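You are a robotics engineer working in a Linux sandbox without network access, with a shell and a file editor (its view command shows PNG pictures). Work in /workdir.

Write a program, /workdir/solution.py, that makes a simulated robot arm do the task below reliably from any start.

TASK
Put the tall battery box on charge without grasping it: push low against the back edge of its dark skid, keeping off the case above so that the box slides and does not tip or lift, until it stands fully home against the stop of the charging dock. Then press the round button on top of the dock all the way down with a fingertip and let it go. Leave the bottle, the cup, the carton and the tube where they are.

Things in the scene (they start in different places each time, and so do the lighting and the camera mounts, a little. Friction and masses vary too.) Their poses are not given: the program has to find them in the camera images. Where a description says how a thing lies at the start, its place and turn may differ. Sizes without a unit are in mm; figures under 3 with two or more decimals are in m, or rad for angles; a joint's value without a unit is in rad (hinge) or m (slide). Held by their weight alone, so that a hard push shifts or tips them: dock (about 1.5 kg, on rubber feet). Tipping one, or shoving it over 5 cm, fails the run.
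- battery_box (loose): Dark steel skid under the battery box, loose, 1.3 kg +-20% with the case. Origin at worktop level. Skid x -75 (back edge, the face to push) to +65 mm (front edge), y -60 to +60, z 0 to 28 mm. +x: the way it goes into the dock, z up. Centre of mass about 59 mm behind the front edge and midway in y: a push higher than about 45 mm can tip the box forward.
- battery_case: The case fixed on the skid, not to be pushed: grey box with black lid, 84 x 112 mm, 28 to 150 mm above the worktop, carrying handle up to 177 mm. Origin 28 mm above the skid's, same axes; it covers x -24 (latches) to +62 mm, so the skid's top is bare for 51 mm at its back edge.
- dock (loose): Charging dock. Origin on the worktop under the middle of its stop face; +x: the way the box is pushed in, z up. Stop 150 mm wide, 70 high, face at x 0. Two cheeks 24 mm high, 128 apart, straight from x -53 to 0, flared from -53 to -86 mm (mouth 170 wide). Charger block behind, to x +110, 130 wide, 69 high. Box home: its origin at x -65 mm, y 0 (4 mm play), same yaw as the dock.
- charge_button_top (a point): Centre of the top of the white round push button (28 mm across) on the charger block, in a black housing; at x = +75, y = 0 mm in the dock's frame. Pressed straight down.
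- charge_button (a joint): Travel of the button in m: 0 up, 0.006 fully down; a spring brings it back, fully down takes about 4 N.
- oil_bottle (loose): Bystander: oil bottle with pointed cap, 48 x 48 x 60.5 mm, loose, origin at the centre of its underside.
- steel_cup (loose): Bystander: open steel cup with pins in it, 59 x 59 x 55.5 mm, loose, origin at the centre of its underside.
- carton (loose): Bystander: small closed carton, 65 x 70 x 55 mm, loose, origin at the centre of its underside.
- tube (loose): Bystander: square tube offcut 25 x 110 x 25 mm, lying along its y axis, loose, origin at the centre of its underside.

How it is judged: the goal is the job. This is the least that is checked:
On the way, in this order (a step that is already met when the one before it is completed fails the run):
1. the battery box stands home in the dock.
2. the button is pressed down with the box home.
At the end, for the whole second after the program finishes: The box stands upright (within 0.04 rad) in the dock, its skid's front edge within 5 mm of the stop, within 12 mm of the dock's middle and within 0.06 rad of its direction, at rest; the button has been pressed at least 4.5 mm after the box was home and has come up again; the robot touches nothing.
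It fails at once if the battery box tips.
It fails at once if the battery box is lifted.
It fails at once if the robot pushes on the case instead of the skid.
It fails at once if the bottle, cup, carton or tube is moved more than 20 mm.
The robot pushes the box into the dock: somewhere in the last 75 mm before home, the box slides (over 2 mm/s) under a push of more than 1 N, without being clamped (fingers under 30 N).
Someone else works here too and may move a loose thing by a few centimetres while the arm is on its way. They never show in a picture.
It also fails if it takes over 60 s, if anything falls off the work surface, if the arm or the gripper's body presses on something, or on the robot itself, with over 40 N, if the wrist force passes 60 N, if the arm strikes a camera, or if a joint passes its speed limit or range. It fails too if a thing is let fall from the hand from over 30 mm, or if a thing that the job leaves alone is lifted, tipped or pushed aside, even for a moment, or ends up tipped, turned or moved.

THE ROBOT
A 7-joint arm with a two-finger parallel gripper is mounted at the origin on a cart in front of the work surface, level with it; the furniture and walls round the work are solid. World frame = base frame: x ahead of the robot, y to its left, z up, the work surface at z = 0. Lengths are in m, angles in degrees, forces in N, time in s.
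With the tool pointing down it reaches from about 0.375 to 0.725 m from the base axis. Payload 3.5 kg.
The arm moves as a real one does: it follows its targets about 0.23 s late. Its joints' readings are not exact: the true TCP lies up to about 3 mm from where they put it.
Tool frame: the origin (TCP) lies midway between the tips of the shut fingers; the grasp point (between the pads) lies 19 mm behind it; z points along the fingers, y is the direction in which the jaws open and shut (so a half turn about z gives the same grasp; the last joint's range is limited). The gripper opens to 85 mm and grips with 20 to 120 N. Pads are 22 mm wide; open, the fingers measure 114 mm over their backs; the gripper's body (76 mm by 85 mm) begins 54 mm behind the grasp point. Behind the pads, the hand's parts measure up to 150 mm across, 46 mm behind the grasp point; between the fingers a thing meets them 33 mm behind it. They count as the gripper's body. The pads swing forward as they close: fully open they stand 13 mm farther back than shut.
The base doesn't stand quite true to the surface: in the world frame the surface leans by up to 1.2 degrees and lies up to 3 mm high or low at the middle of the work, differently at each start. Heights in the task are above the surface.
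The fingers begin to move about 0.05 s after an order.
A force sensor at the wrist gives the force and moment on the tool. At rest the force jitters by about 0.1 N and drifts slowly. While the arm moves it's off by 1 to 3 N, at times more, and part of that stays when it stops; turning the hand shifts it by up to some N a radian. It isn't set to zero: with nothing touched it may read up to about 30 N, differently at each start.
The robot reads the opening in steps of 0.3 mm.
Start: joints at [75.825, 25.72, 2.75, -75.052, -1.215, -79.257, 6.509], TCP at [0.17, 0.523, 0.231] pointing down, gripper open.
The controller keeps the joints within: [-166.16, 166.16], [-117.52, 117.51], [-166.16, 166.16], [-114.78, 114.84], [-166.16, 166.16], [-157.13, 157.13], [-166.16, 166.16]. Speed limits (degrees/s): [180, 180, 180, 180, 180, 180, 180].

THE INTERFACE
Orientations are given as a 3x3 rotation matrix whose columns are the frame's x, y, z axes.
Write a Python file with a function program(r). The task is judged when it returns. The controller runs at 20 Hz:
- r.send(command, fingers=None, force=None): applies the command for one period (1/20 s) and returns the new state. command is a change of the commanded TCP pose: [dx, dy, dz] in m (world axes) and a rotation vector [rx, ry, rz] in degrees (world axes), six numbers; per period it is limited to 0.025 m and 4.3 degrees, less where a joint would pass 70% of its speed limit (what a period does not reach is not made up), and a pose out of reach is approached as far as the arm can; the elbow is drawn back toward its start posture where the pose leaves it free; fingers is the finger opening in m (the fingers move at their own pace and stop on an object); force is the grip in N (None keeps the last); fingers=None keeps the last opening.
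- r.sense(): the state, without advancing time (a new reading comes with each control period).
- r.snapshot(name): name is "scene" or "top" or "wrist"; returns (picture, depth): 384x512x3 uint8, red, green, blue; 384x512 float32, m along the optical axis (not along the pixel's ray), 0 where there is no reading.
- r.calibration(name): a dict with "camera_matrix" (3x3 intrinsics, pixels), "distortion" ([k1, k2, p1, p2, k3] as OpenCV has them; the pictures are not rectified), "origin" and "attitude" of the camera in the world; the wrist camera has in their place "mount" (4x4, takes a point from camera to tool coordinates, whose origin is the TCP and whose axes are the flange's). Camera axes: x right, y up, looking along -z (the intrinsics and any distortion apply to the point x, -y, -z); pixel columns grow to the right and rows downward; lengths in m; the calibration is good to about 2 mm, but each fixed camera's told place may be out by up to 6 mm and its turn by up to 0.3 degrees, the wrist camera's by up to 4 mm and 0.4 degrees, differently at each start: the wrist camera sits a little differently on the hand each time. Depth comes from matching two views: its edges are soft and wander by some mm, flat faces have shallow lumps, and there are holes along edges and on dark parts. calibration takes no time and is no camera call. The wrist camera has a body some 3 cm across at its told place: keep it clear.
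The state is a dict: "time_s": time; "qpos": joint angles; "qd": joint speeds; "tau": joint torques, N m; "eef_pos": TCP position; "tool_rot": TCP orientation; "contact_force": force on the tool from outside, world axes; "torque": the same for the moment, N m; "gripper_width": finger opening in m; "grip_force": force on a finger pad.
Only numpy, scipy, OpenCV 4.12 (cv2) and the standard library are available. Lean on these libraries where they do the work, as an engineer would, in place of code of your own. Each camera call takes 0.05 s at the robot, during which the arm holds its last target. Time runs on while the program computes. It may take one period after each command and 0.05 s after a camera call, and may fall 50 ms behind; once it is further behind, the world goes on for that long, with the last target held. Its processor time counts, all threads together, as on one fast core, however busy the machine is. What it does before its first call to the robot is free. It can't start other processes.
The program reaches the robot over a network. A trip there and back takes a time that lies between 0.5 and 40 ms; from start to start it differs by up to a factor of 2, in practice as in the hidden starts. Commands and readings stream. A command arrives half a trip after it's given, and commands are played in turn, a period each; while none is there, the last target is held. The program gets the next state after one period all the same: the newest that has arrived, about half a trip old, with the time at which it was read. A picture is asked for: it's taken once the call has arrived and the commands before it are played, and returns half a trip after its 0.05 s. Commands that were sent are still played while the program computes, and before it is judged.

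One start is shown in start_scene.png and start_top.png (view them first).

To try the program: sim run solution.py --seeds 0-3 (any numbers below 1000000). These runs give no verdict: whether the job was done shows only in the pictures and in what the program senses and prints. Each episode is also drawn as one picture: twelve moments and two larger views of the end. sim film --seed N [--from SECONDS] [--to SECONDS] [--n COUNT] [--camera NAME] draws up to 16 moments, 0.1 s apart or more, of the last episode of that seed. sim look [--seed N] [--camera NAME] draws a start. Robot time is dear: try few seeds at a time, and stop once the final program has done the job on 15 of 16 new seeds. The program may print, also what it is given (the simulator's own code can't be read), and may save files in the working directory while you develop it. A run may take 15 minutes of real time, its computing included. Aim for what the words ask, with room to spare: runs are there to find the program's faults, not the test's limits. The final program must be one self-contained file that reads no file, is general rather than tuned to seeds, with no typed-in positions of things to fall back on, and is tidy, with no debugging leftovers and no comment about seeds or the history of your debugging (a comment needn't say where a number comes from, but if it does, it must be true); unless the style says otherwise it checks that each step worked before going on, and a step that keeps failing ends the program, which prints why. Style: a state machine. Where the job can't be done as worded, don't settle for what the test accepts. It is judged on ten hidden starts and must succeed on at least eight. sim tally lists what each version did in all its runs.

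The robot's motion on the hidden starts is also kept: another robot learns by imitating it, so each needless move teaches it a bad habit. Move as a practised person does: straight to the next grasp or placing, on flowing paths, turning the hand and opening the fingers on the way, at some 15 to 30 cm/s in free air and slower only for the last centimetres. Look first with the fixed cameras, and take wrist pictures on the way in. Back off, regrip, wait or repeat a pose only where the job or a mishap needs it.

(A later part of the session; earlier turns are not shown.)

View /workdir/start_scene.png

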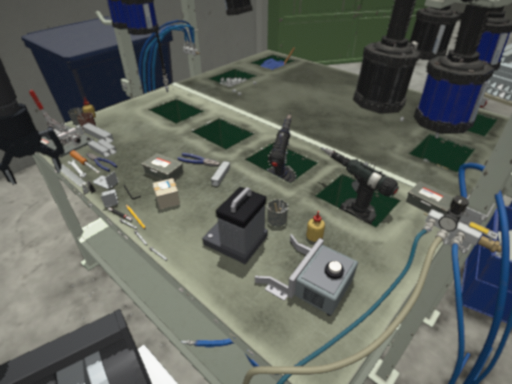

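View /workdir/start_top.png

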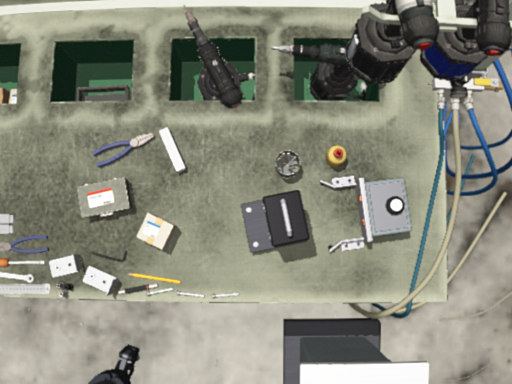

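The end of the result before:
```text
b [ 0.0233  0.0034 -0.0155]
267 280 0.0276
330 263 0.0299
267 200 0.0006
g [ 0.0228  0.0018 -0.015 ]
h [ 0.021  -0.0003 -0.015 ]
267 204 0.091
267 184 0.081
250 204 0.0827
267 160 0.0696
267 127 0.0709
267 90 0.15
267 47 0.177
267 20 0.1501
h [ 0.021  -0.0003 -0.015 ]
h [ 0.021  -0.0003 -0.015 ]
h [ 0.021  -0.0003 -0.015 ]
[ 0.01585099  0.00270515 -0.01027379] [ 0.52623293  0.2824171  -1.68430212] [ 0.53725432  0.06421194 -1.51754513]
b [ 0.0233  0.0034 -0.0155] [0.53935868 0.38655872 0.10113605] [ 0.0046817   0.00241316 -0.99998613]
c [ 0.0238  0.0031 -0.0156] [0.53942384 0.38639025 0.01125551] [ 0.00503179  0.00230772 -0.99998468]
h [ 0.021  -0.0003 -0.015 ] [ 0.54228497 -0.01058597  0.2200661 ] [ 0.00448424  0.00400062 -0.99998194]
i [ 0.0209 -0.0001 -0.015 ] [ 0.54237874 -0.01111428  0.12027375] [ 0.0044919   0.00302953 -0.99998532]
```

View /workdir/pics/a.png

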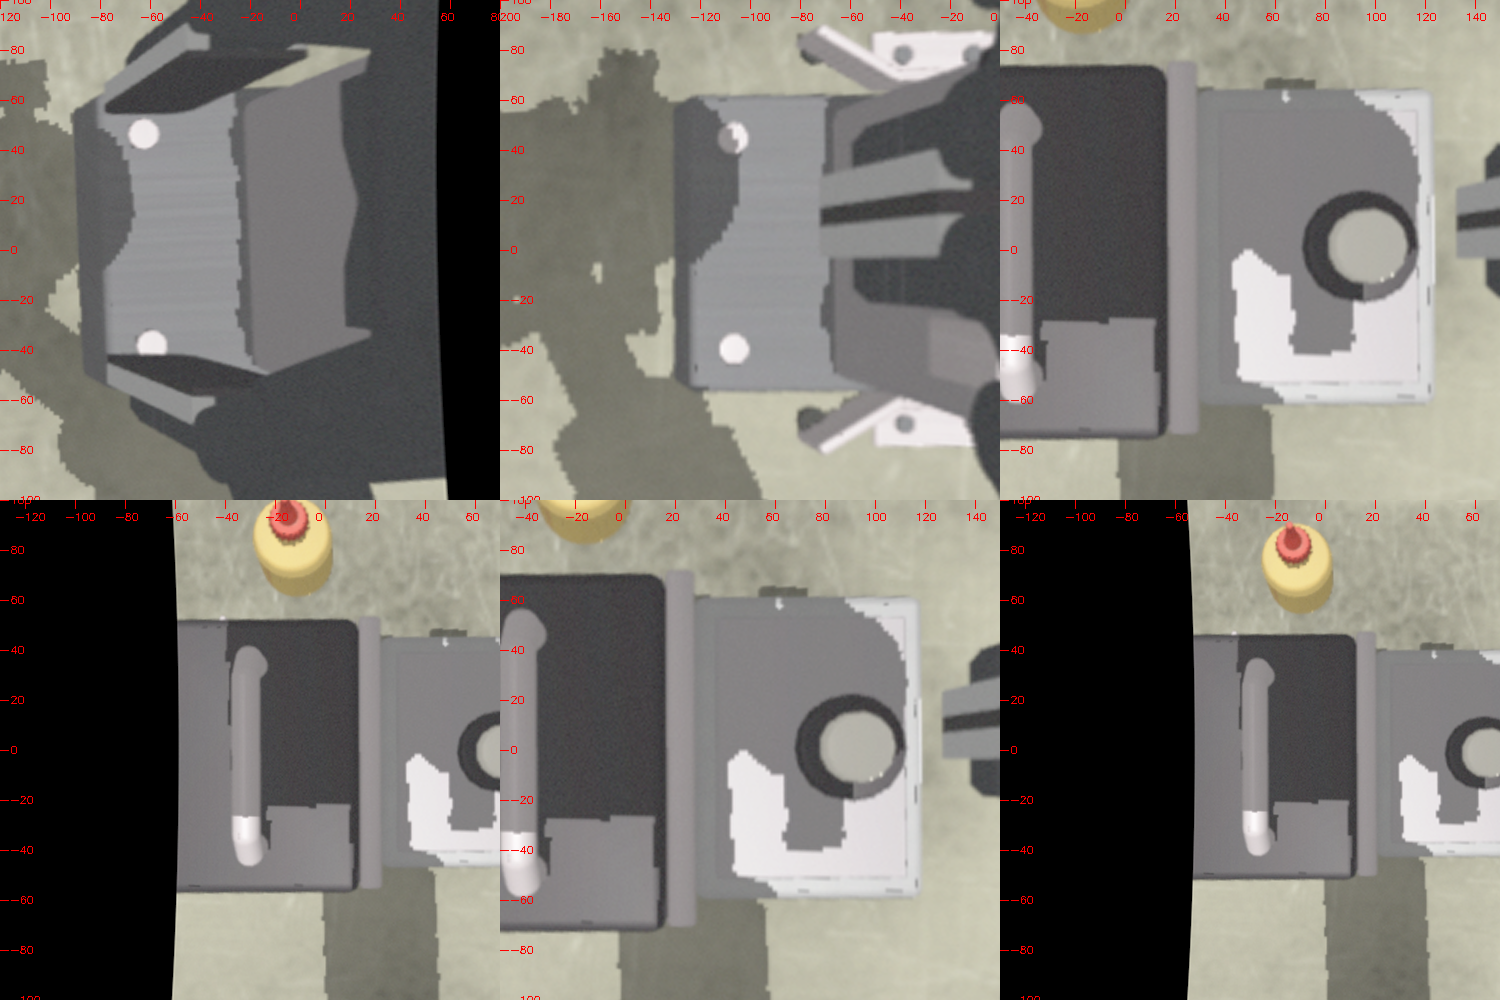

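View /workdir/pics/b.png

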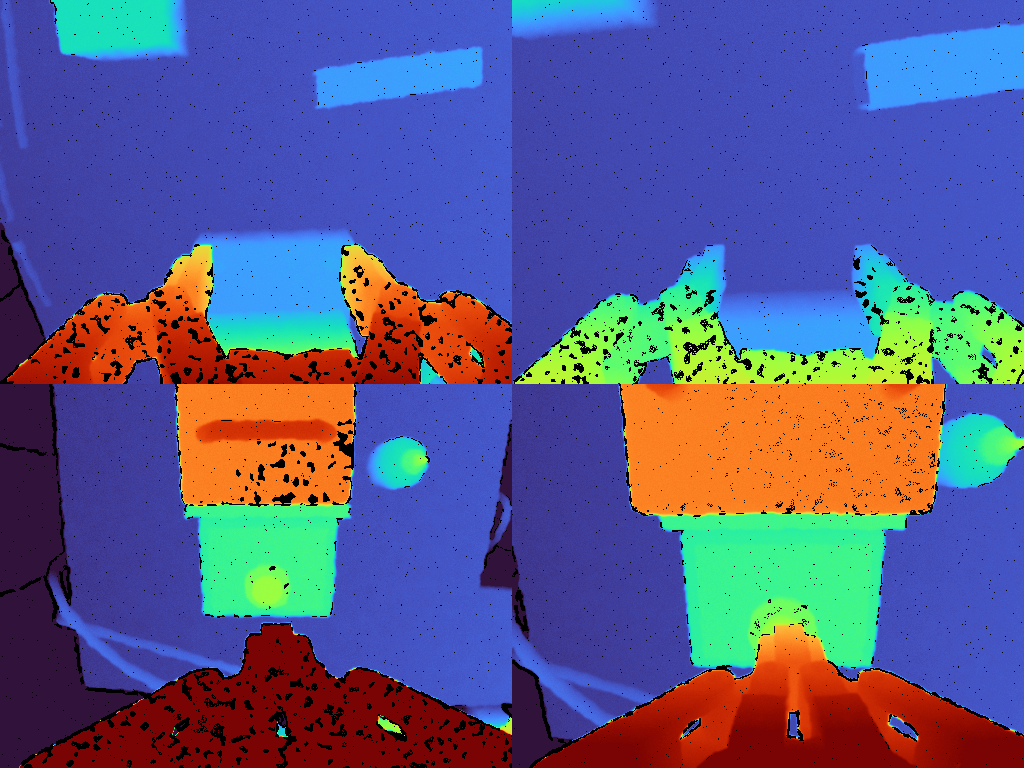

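```bash
cd /workdir; cat > part1.py <<'E'
"""Push the battery box into its charging dock, then press the charge button.

Two fingertips, held apart, push low on the skid's back edge and steer it. The top
camera follows box and dock; the wrist camera ties them to the hand and checks the
result; the wrist force tells when the box is at the stop and the button is down.

A planar pose is an array (x, y, yaw). Units are m, rad, N and s.
"""
from collections import namedtuple

import cv2
import numpy as np
from scipy.interpolate import BSpline
from scipy.spatial.transform import Rotation

cv2.setNumThreads(1)

# The things, each in its own frame.
SKID_BACK, SKID_FRONT = -0.075, 0.065
THROAT = -0.053                         # where the dock's cheeks become straight
BUTTON = np.array([0.075, 0.0, 0.091])


class Failure(Exception):
    """The job cannot go on; the message says why."""


# ---------------------------------------------------------------- planar poses

def rot2(angle):
    c, s = np.cos(angle), np.sin(angle)
    return np.array([[c, -s], [s, c]])


def wrap(angle):
    return (angle + np.pi) % (2 * np.pi) - np.pi


def compose(frame, local):
    """The world pose of a pose given in `frame`."""
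    return np.r_[frame[:2] + rot2(frame[2]) @ local[:2], wrap(frame[2] + local[2])]


def relative(frame, pose):
    """A world pose as seen from `frame`."""
    return np.r_[(pose[:2] - frame[:2]) @ rot2(frame[2]), wrap(pose[2] - frame[2])]


def apart(a, b):
    """How far two poses differ, a turn counting as its sweep at 10 cm."""
    return np.linalg.norm(relative(a, b) * [1, 1, 0.1])


def level(table, xy):
    """World z of the table plane (slope x, slope y, offset) at xy."""
    return xy @ table[:2] + table[2]


def place(frame, local, table):
    """World points of points given in `frame`, with z counted from the table."""
    local = np.asarray(local)
    xy = local[..., :2] @ rot2(frame[2]).T + frame[:2]
    return np.concatenate([xy, (level(table, xy) + local[..., 2])[..., None]], -1)


# ---------------------------------------------------------------- models of box and dock

BRIGHT, DARK, EITHER = 1, -1, 0         # shade inside an edge against outside it


def line(start, end, top, foot, shade, count):
    """Edge samples (x, y, normal x, normal y, top z, foot z, shade), inside on the left."""
    along = np.subtract(end, start) / np.linalg.norm(np.subtract(end, start))
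    rest = [along[1], -along[0], top, foot, shade]
    return np.c_[np.linspace(start, end, count), np.tile(rest, (count, 1))]


def circle(centre, radius, top, foot, shade, count):
    angle = np.linspace(0, 2 * np.pi, count, endpoint=False)
    normal = np.c_[np.cos(angle), np.sin(angle)]
    return np.c_[centre + radius * normal, normal, np.tile([top, foot, shade], (count, 1))]


def mirrored(edges):
    return np.vstack([edges, edges * [1, -1, 1, -1, 1, 1, 1]])


# blocks: (x from, x to, half width, height), low to high; roof: (x of middle, height).
Model = namedtuple("Model", "name blocks roof edges")

BOX = Model("battery box",
            [(SKID_BACK, SKID_FRONT, 0.060, 0.028), (-0.022, 0.062, 0.056, 0.150)],
            (0.020, 0.150),
            np.vstack([
                line((SKID_BACK, 0.052), (SKID_BACK, -0.052), 0.028, 0.0, DARK, 16),
                mirrored(line((-0.035, 0.060), (-0.070, 0.060), 0.028, 0.0, DARK, 6)),
                mirrored(circle((-0.058, 0.042), 0.006, 0.030, 0.028, BRIGHT, 12)),     # bolts
                line((0.062, -0.046), (0.062, 0.046), 0.148, 0.130, DARK, 14),          # lid
                line((-0.022, 0.046), (-0.022, -0.046), 0.148, 0.130, DARK, 10),
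                mirrored(line((0.054, 0.056), (-0.014, 0.056), 0.148, 0.130, DARK, 12)),
                line((0.025, -0.030), (0.025, 0.030), 0.172, 0.172, BRIGHT, 12),        # handle
                line((0.015, 0.030), (0.015, -0.030), 0.172, 0.172, BRIGHT, 12)]))

DOCK = Model("dock",
             [(0.0, 0.110, 0.065, 0.069), (0.0, 0.012, 0.075, 0.070), (0.06, 0.09, 0.015, 0.086)],
             (0.055, 0.072),
             np.vstack([
                 circle(BUTTON[:2], 0.014, BUTTON[2], 0.081, BRIGHT, 24),
                 circle(BUTTON[:2], 0.021, 0.081, 0.069, DARK, 24),                     # housing
                 line((0.0, 0.070), (0.0, -0.070), 0.070, 0.070, BRIGHT, 20),           # stop
                 line((0.012, -0.070), (0.012, 0.070), 0.070, 0.070, BRIGHT, 20),
                 mirrored(line((0.100, 0.065), (0.020, 0.065), 0.067, 0.0, EITHER, 10)),  # block
                 line((0.110, -0.055), (0.110, 0.055), 0.067, 0.0, EITHER, 14),
                 mirrored(line((-0.012, 0.084), (-0.048, 0.084), 0.003, 0.0, BRIGHT, 6))]))  # feet


# ---------------------------------------------------------------- vision

class Camera:
    """Intrinsics, and the ray of every second pixel."""

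    def __init__(self, calibration):
        self.calibration = calibration
        self.matrix, self.distortion = calibration["camera_matrix"], calibration["distortion"]
        v, u = np.mgrid[0:384:2, 0:512:2].astype(float)
        flat = cv2.undistortPoints(np.dstack([u, v]).reshape(-1, 1, 2), self.matrix,
                                   self.distortion).reshape(*u.shape, 2)
        self.rays = np.dstack([flat[..., 0], -flat[..., 1], -np.ones_like(u)])


class View:
    """One picture with its depth, placed in the world."""

    def __init__(self, camera, picture, depth, attitude, origin, table=None):
        self.camera, self.depth, self.attitude, self.origin = camera, depth, attitude, origin
        self.shade = cv2.GaussianBlur(np.log(picture.astype(np.float32) + 20), (0, 0), 0.6)
        self.valid = depth[::2, ::2] > 0
        self.points = (camera.rays * depth[::2, ::2, None]) @ attitude.T + origin
        self.table = self.fit_table() if table is None else table
        self.height = self.points[..., 2] - level(self.table, self.points[..., :2])

    def fit_table(self):
        points = self.points[::2, ::2][self.valid[::2, ::2]]
        reach = np.hypot(points[:, 0], points[:, 1])
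        points = points[(abs(points[:, 2]) < 0.03) & (reach > 0.35) & (reach < 0.8)]
        if len(points) < 300:
            raise Failure("the work surface is not in view")
        terms = np.c_[points[:, :2], np.ones(len(points))]
        plane = np.array([0, 0, np.median(points[:, 2])])
        for band in (0.012, 0.008, 0.005, 0.004, 0.004):
            on = abs(points[:, 2] - terms @ plane) < band
            plane = np.linalg.lstsq(terms[on], points[on, 2], rcond=None)[0]
        return plane

    def project(self, points):
        """Pixel coordinates and depths of world points."""
        seen = (points - self.origin) @ self.attitude * [1, -1, -1]
        flat = seen[..., :2] / seen[..., 2:]
        flat = flat * (1 + self.camera.distortion[0] * (flat ** 2).sum(-1, keepdims=True))
        pixels = flat @ self.camera.matrix[:2, :2].T + self.camera.matrix[:2, 2]
        return pixels.astype(np.float32), seen[..., 2]

    def find(self, model):
        """Search the whole view for the thing by its heights, then fit its edges."""
        middle, roof = model.roof
        at_roof = self.valid & (abs(self.height - roof) < 0.014)
        mask = cv2.morphologyEx(at_roof.astype(np.uint8), cv2.MORPH_CLOSE, np.ones((3, 3)))
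        mask = cv2.morphologyEx(mask, cv2.MORPH_OPEN, np.ones((3, 3)))
        count, labels, stats, _ = cv2.connectedComponentsWithStats(mask)
        xy, height = self.points[self.valid][:, :2], self.height[self.valid]
        guesses = []
        for label in range(1, count):
            if stats[label, cv2.CC_STAT_AREA] < 100:
                continue
            patch = self.points[(labels == label) & at_roof][:, :2].astype(np.float32)
            centre, size, angle = cv2.minAreaRect(patch)
            if min(size) < 0.05 or max(size) > 0.19:
                continue
            near = ((xy - centre) ** 2).sum(1) < 0.11 ** 2
            for yaw in np.radians(angle + np.arange(0, 360, 90)):
                pose = compose(np.r_[centre, yaw], [-middle, 0, 0])
                x, y = ((xy[near] - pose[:2]) @ rot2(yaw)).T
                expected = np.zeros(len(x))
                for x0, x1, half, top in model.blocks:
                    expected[(x > x0) & (x < x1) & (abs(y) < half)] = top
                guesses.append((np.minimum(abs(height[near] - expected), 0.02).mean(), pose))
        for _, guess in sorted(guesses, key=lambda g: g[0])[:3]:
            pose = self.track(model, guess, 0.012, 0.12)
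            if pose is not None:
                return pose
        return None

    def track(self, model, guess, shift=0.008, turn=0.06):
        """Fit the thing's edges within `shift` and `turn` of a guess; None if not there."""
        pose = guess
        for scale in (1.0, 0.25, 0.06):
            pose, support = self.align(model.edges, pose, shift * scale, turn * scale)
        self.support = support
        return pose if support > 0.6 else None

    def align(self, edges, pose, shift, turn):
        """The pose on a grid about `pose` that puts most samples on edges of the picture.

        Also returns the share of the visible samples that then lie on an edge.
        """
        xy, normal, top, foot, shade = edges[:, :2], edges[:, 2:4], *edges[:, 4:].T
        eye = relative(pose, np.r_[self.origin[:2], 0])[:2]
        z = np.where(((eye - xy) * normal).sum(1) > 0, foot, top)   # the outline as seen
        pixels, distance = self.project(place(pose, np.c_[xy, z], self.table))
        measured = cv2.remap(self.depth, pixels[None], None, cv2.INTER_NEAREST)[0]
        visible = (((pixels > 2) & (pixels < [509, 381])).all(1)
                   & ((measured == 0) | (measured > distance - 0.03)))
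        if visible.sum() < 30:
            return pose, 0.0
        xy, normal, z, shade = xy[visible], normal[visible], z[visible], shade[visible]

        # Contrast across each sample, as a function of the offset along its normal.
        lever = xy[:, 0] * normal[:, 1] - xy[:, 1] * normal[:, 0]
        span = 1.42 * shift + turn * abs(lever).max()
        offsets = np.linspace(-span, span, 61)
        gap = max(np.median(distance) / self.camera.matrix[0, 0], shift / 6) * 0.7

        def shades(across):
            points = xy[:, None] + normal[:, None] * across[:, None]
            points = np.dstack([points, np.repeat(z[:, None], len(across), 1)])
            pixels = self.project(place(pose, points, self.table))[0]
            return cv2.remap(self.shade, pixels, None, cv2.INTER_LINEAR,
                             borderMode=cv2.BORDER_REPLICATE)

        step = shades(offsets - gap) - shades(offsets + gap)
        contrast = np.where(shade[:, None] == EITHER, 0.6 * abs(step).max(2),
                            np.maximum(step.mean(2) * shade[:, None], 0))
        strength = contrast / (contrast + 0.25)

        ticks = np.linspace(-1, 1, 11)
        moves = np.stack(np.meshgrid(ticks, ticks, ticks), -1).reshape(-1, 3) * [shift, shift, turn]
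        index = np.rint((moves @ np.c_[normal, lever].T + span) * (30 / span)).astype(int)
        rows = np.arange(len(xy))
        best = strength[rows, index].sum(1).argmax()
        return compose(pose, moves[best]), (contrast[rows, index[best]] > 0.06).mean()
E
cat > t1.py <<'E'
from part1 import *
import pickle,time
np.set_printoptions(precision=4,suppress=True,linewidth=160)
def draw(v,img,items,scale,half=.13):
    im=cv2.resize(img[...,::-1],None,fx=scale,fy=scale,interpolation=cv2.INTER_CUBIC); im=(255*(im/255.)**.7).astype(np.uint8); allp=[]
    for m,pose in items:
        if pose is None: continue
        e=m.edges; eye=relative(pose,np.r_[v.origin[:2],0])[:2]; z=np.where(((eye-e[:,:2])*e[:,2:4]).sum(1)>0,e[:,5],e[:,4])
        px=(v.project(place(pose,np.c_[e[:,:2],z],v.table))[0]+.5)*scale-.5; allp.append(px)
        for p in px: cv2.circle(im,tuple(np.rint(p).astype(int)),1,(0,0,255),-1)
    if scale>2 and allp:
        c=np.vstack(allp); c=(c.min(0)+c.max(0))/2; im=cv2.getRectSubPix(im,(800,400),tuple(map(float,c)))
    return im
def resid(v,m,pose):
    e=m.edges; eye=relative(pose,np.r_[v.origin[:2],0])[:2]; z=np.where(((eye-e[:,:2])*e[:,2:4]).sum(1)>0,e[:,5],e[:,4])
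    off=np.linspace(-.005,.005,41); g=.7*np.linalg.norm(v.origin[2]-.08)/v.camera.matrix[0,0]
    def sh(a):
        p=e[:,None,:2]+e[:,None,2:4]*a[:,None]; p=np.dstack([p,np.repeat(z[:,None],len(a),1)])
        return cv2.remap(v.shade,v.project(place(pose,p,v.table))[0],None,cv2.INTER_CUBIC)
    st=sh(off-g)-sh(off+g); c=np.where(e[:,6:7]==0,abs(st).max(2),st.mean(2)*e[:,6:7])
    gs=[16,6,6,12,12,14,10,12,12,12,12] if m is BOX else [24,24,20,20,10,10,14,6,6]
    out=[];i=0
    for n in gs:
        k=c[i:i+n].mean(0); out.append('%5.1f(%.2f)'%(off[k.argmax()]*1e3,k.max())); i+=n
    return ' '.join(out)
if __name__=='__main__':
  ims=[];rb=[];rd=[]
  for i in range(6):
    d=pickle.load(open(f'data/g{i}.pkl','rb')); c=d['top_c']; t=time.time(); cam=Camera(c); t1=time.time()
    v=View(cam,*d['top'],c['attitude'],c['origin']); t2=time.time(); b=v.find(BOX); sb=v.support; t3=time.time(); k=v.find(DOCK);sk=v.support; t4=time.time(); b2=v.track(BOX,b+[.004,-.003,.02]); t5=time.time()
    print(b,k,round(sb,2),round(sk,2),relative(k,b),b2-b,np.diff([t,t1,t2,t3,t4,t5]).round(3))
    ims.append(draw(v,d['top'][0],[(BOX,b),(DOCK,k)],4)); rb.append(resid(v,BOX,b)); rd.append(resid(v,DOCK,k))
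  print('skidback sideL sideR boltL boltR lidF lidB lidL lidR hF hB');print('\n'.join(rb));print('button housing stop0 stop12 L R end feetL feetR');print('\n'.join(rd))
  cv2.imwrite('pics/a.png',np.vstack([np.hstack(ims[i:i+2]) for i in (0,2,4)]))
  d=pickle.load(open('data/p5262.pkl','rb')); c=d['cal']['wrist']; cam=Camera(c); ims=[]
  for tag,items in(('a',[(BOX,d['b'])]),('b',[(BOX,d['b'])]),('h',[(DOCK,compose(d['d'],[.012,0,0])),(BOX,compose(d['d'],[.012-.065,0,0]))]),('g',[(BOX,compose(d['d'],[.012-.065,0,0]))])):
    p=[p for p in d['pics'] if p[0]==tag and p[1]=='wrist'][0]; s=p[3]; M=c['mount']
    v=View(cam,*p[2],s['tool_rot']@M[:3,:3],s['eef_pos']+s['tool_rot']@M[:3,3]); it=[]
    for m,g in items:
        q=v.track(m,g,.016,.06); print(tag,m.name,q,v.support); it.append((m,q))
        if q is not None: print(resid(v,m,q))
    if tag=='h': print(relative(it[0][1],it[1][1]))
    ims.append(draw(v,p[2][0],it,1.5))
  cv2.imwrite('pics/b.png',np.vstack([np.hstack(ims[:2]),np.hstack(ims[2:])]))
E
OMP_NUM_THREADS=1 python t1.py
```

View /workdir/pics/a.png

View /workdir/pics/b.png

```text
[ 0.5267  0.2817 -1.6652] [ 0.5364  0.0629 -1.5158] 0.95 0.95 [-0.219   0.0024 -0.1494] [-0.0002  0.      0.002 ] [0.006 0.01  0.014 0.012 0.009]
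[ 0.5777  0.1835 -1.9397] [ 0.5315 -0.0032 -1.7547] 0.85 0.93 [-0.1919  0.0112 -0.185 ] [0.0002 0.0001 0.0013] [0.005 0.005 0.014 0.014 0.01 ]
[ 0.5295  0.2939 -1.3705] [ 0.5789  0.0918 -1.3648] 0.82 0.95 [-0.208  -0.0071 -0.0057] [ 0.0002 -0.0001  0.0014] [0.005 0.005 0.014 0.013 0.01 ]
[ 0.5766  0.2828 -1.7289] [ 0.525   0.1087 -1.8332] 0.86 0.94 [-0.1816  0.0047  0.1044] [-0.0002  0.     -0.0017] [0.004 0.005 0.013 0.012 0.009]
[ 0.5577  0.2694 -1.8466] [ 0.5385  0.048  -1.7037] 0.85 0.94 [-0.222  -0.0103 -0.1429] [-0.0001 -0.0001  0.0034] [0.005 0.005 0.014 0.015 0.011]
[ 0.5837  0.2559 -1.8961] [ 0.547   0.0672 -1.8006] 1.0 0.95 [-0.192  -0.0073 -0.0955] [ 0.      0.     -0.0011] [0.005 0.007 0.015 0.015 0.01 ]
skidback sideL sideR boltL boltR lidF lidB lidL lidR hF hB
  1.5(0.11)   1.5(0.18)   0.3(0.19)   0.5(0.41)   0.5(0.41)   1.5(0.53)   0.5(0.30)  -0.3(0.43)   0.7(0.44)  -0.5(0.48)  -0.3(0.45)
  2.8(0.07)   1.7(0.10)   0.7(0.30)   0.3(0.32)  -0.3(0.34)   0.3(0.34)  -1.7(0.47)  -0.3(0.64)  -0.5(0.37)   2.0(1.01)   0.3(0.87)
  4.2(0.24)   0.3(0.11)   3.5(0.21)   0.3(0.32)   0.3(0.30)  -0.7(0.57)  -0.3(0.30)   0.3(0.62)  -0.3(0.39)   1.3(0.80)   0.5(0.87)
  2.8(0.09)   2.0(0.08)   1.0(0.25)   0.3(0.32)   0.3(0.30)   1.3(0.27)  -0.7(0.47)   0.0(0.59)   0.7(0.46)   1.3(0.92)   0.5(0.77)
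  4.2(0.25)   1.0(0.23)   1.0(0.32)   0.0(0.32)   0.3(0.35)   1.3(0.46)   0.5(0.16)   1.0(0.50)   1.5(0.56)   1.0(0.65)  -0.5(0.73)
  0.3(0.13)   1.5(0.16)   1.5(0.35)   0.5(0.36)   0.5(0.38)   0.5(0.44)  -0.5(0.49)   0.5(0.52)   0.5(0.37)  -0.3(0.80)   1.3(0.75)
button housing stop0 stop12 L R end feetL feetR
  0.5(0.57)   0.3(0.51)   0.0(0.58)  -0.7(0.22)  -0.5(0.38)  -5.0(0.36)  -1.3(0.30)  -3.8(0.10)   1.5(0.28)
  0.7(0.94)   0.5(0.57)   0.5(0.29)  -1.0(0.20)  -0.7(0.33)  -5.0(0.49)  -1.0(0.48)  -4.8(0.09)   2.5(0.22)
  0.3(0.82)   0.5(0.65)   0.3(0.51)  -0.3(0.23)  -2.0(0.31)   0.0(0.56)  -0.7(0.28)   2.8(0.40)  -4.0(0.09)
  0.7(0.83)   0.3(0.59)   0.3(0.34)  -0.7(0.17)  -2.0(0.38)  -2.3(0.36)  -1.0(0.33)   3.0(0.28)  -5.0(0.09)
  0.3(0.61)   0.5(0.57)   0.7(0.71)  -0.5(0.26)  -2.3(0.35)  -3.8(0.44)  -1.3(0.26)   3.5(0.41)  -4.5(0.10)
  0.5(0.76)   0.0(0.62)   0.3(0.62)  -0.5(0.17)  -2.0(0.45)  -2.8(0.57)  -0.7(0.30)   3.0(0.41)   5.0(0.08)
a battery box [ 0.534   0.285  -1.6461] 0.9444444444444444
  0.0(0.31)  -0.3(0.16)  -0.3(0.10)  -0.5(0.27)  -0.5(0.26)  -5.0(0.00)   3.0(0.01)  -5.0(0.00)  -5.0(0.00)  -5.0(0.00)  -5.0(0.00)
b battery box [ 0.5331  0.2849 -1.6454] 0.85
 -0.3(0.16)   4.8(0.09)   3.3(0.08)  -0.5(0.23)  -1.0(0.26)  -5.0(0.00)  -5.0(0.00)  -5.0(0.00)  -5.0(0.00)  -5.0(0.00)  -5.0(0.00)
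h dock [ 0.5387  0.0477 -1.5109] 0.7456140350877193
 -0.3(0.54)   0.0(0.45)  -0.3(0.57)  -0.3(0.08)  -1.0(0.19)  -2.3(0.14)  -1.7(0.19)   2.5(0.03)   4.2(0.15)
h battery box [ 0.5323  0.1122 -1.5138] 0.9833333333333333
 -5.0(0.00)  -5.0(0.00)  -0.7(0.00)   4.8(0.04)   4.0(0.04)  -0.3(0.74)  -5.0(0.00)  -0.7(0.72)  -1.0(0.59)   0.3(0.56)   0.0(0.37)
[-0.0648 -0.0026 -0.0029]
g battery box [ 0.5377  0.1129 -1.5123] 0.8387096774193549
 -0.3(0.24)  -0.5(0.18)  -0.5(0.19)  -0.3(0.27)  -0.3(0.31)  -4.2(0.29)   2.3(0.08)   5.0(0.01)  -1.0(0.00)   0.3(0.01)  -3.0(0.01)
```

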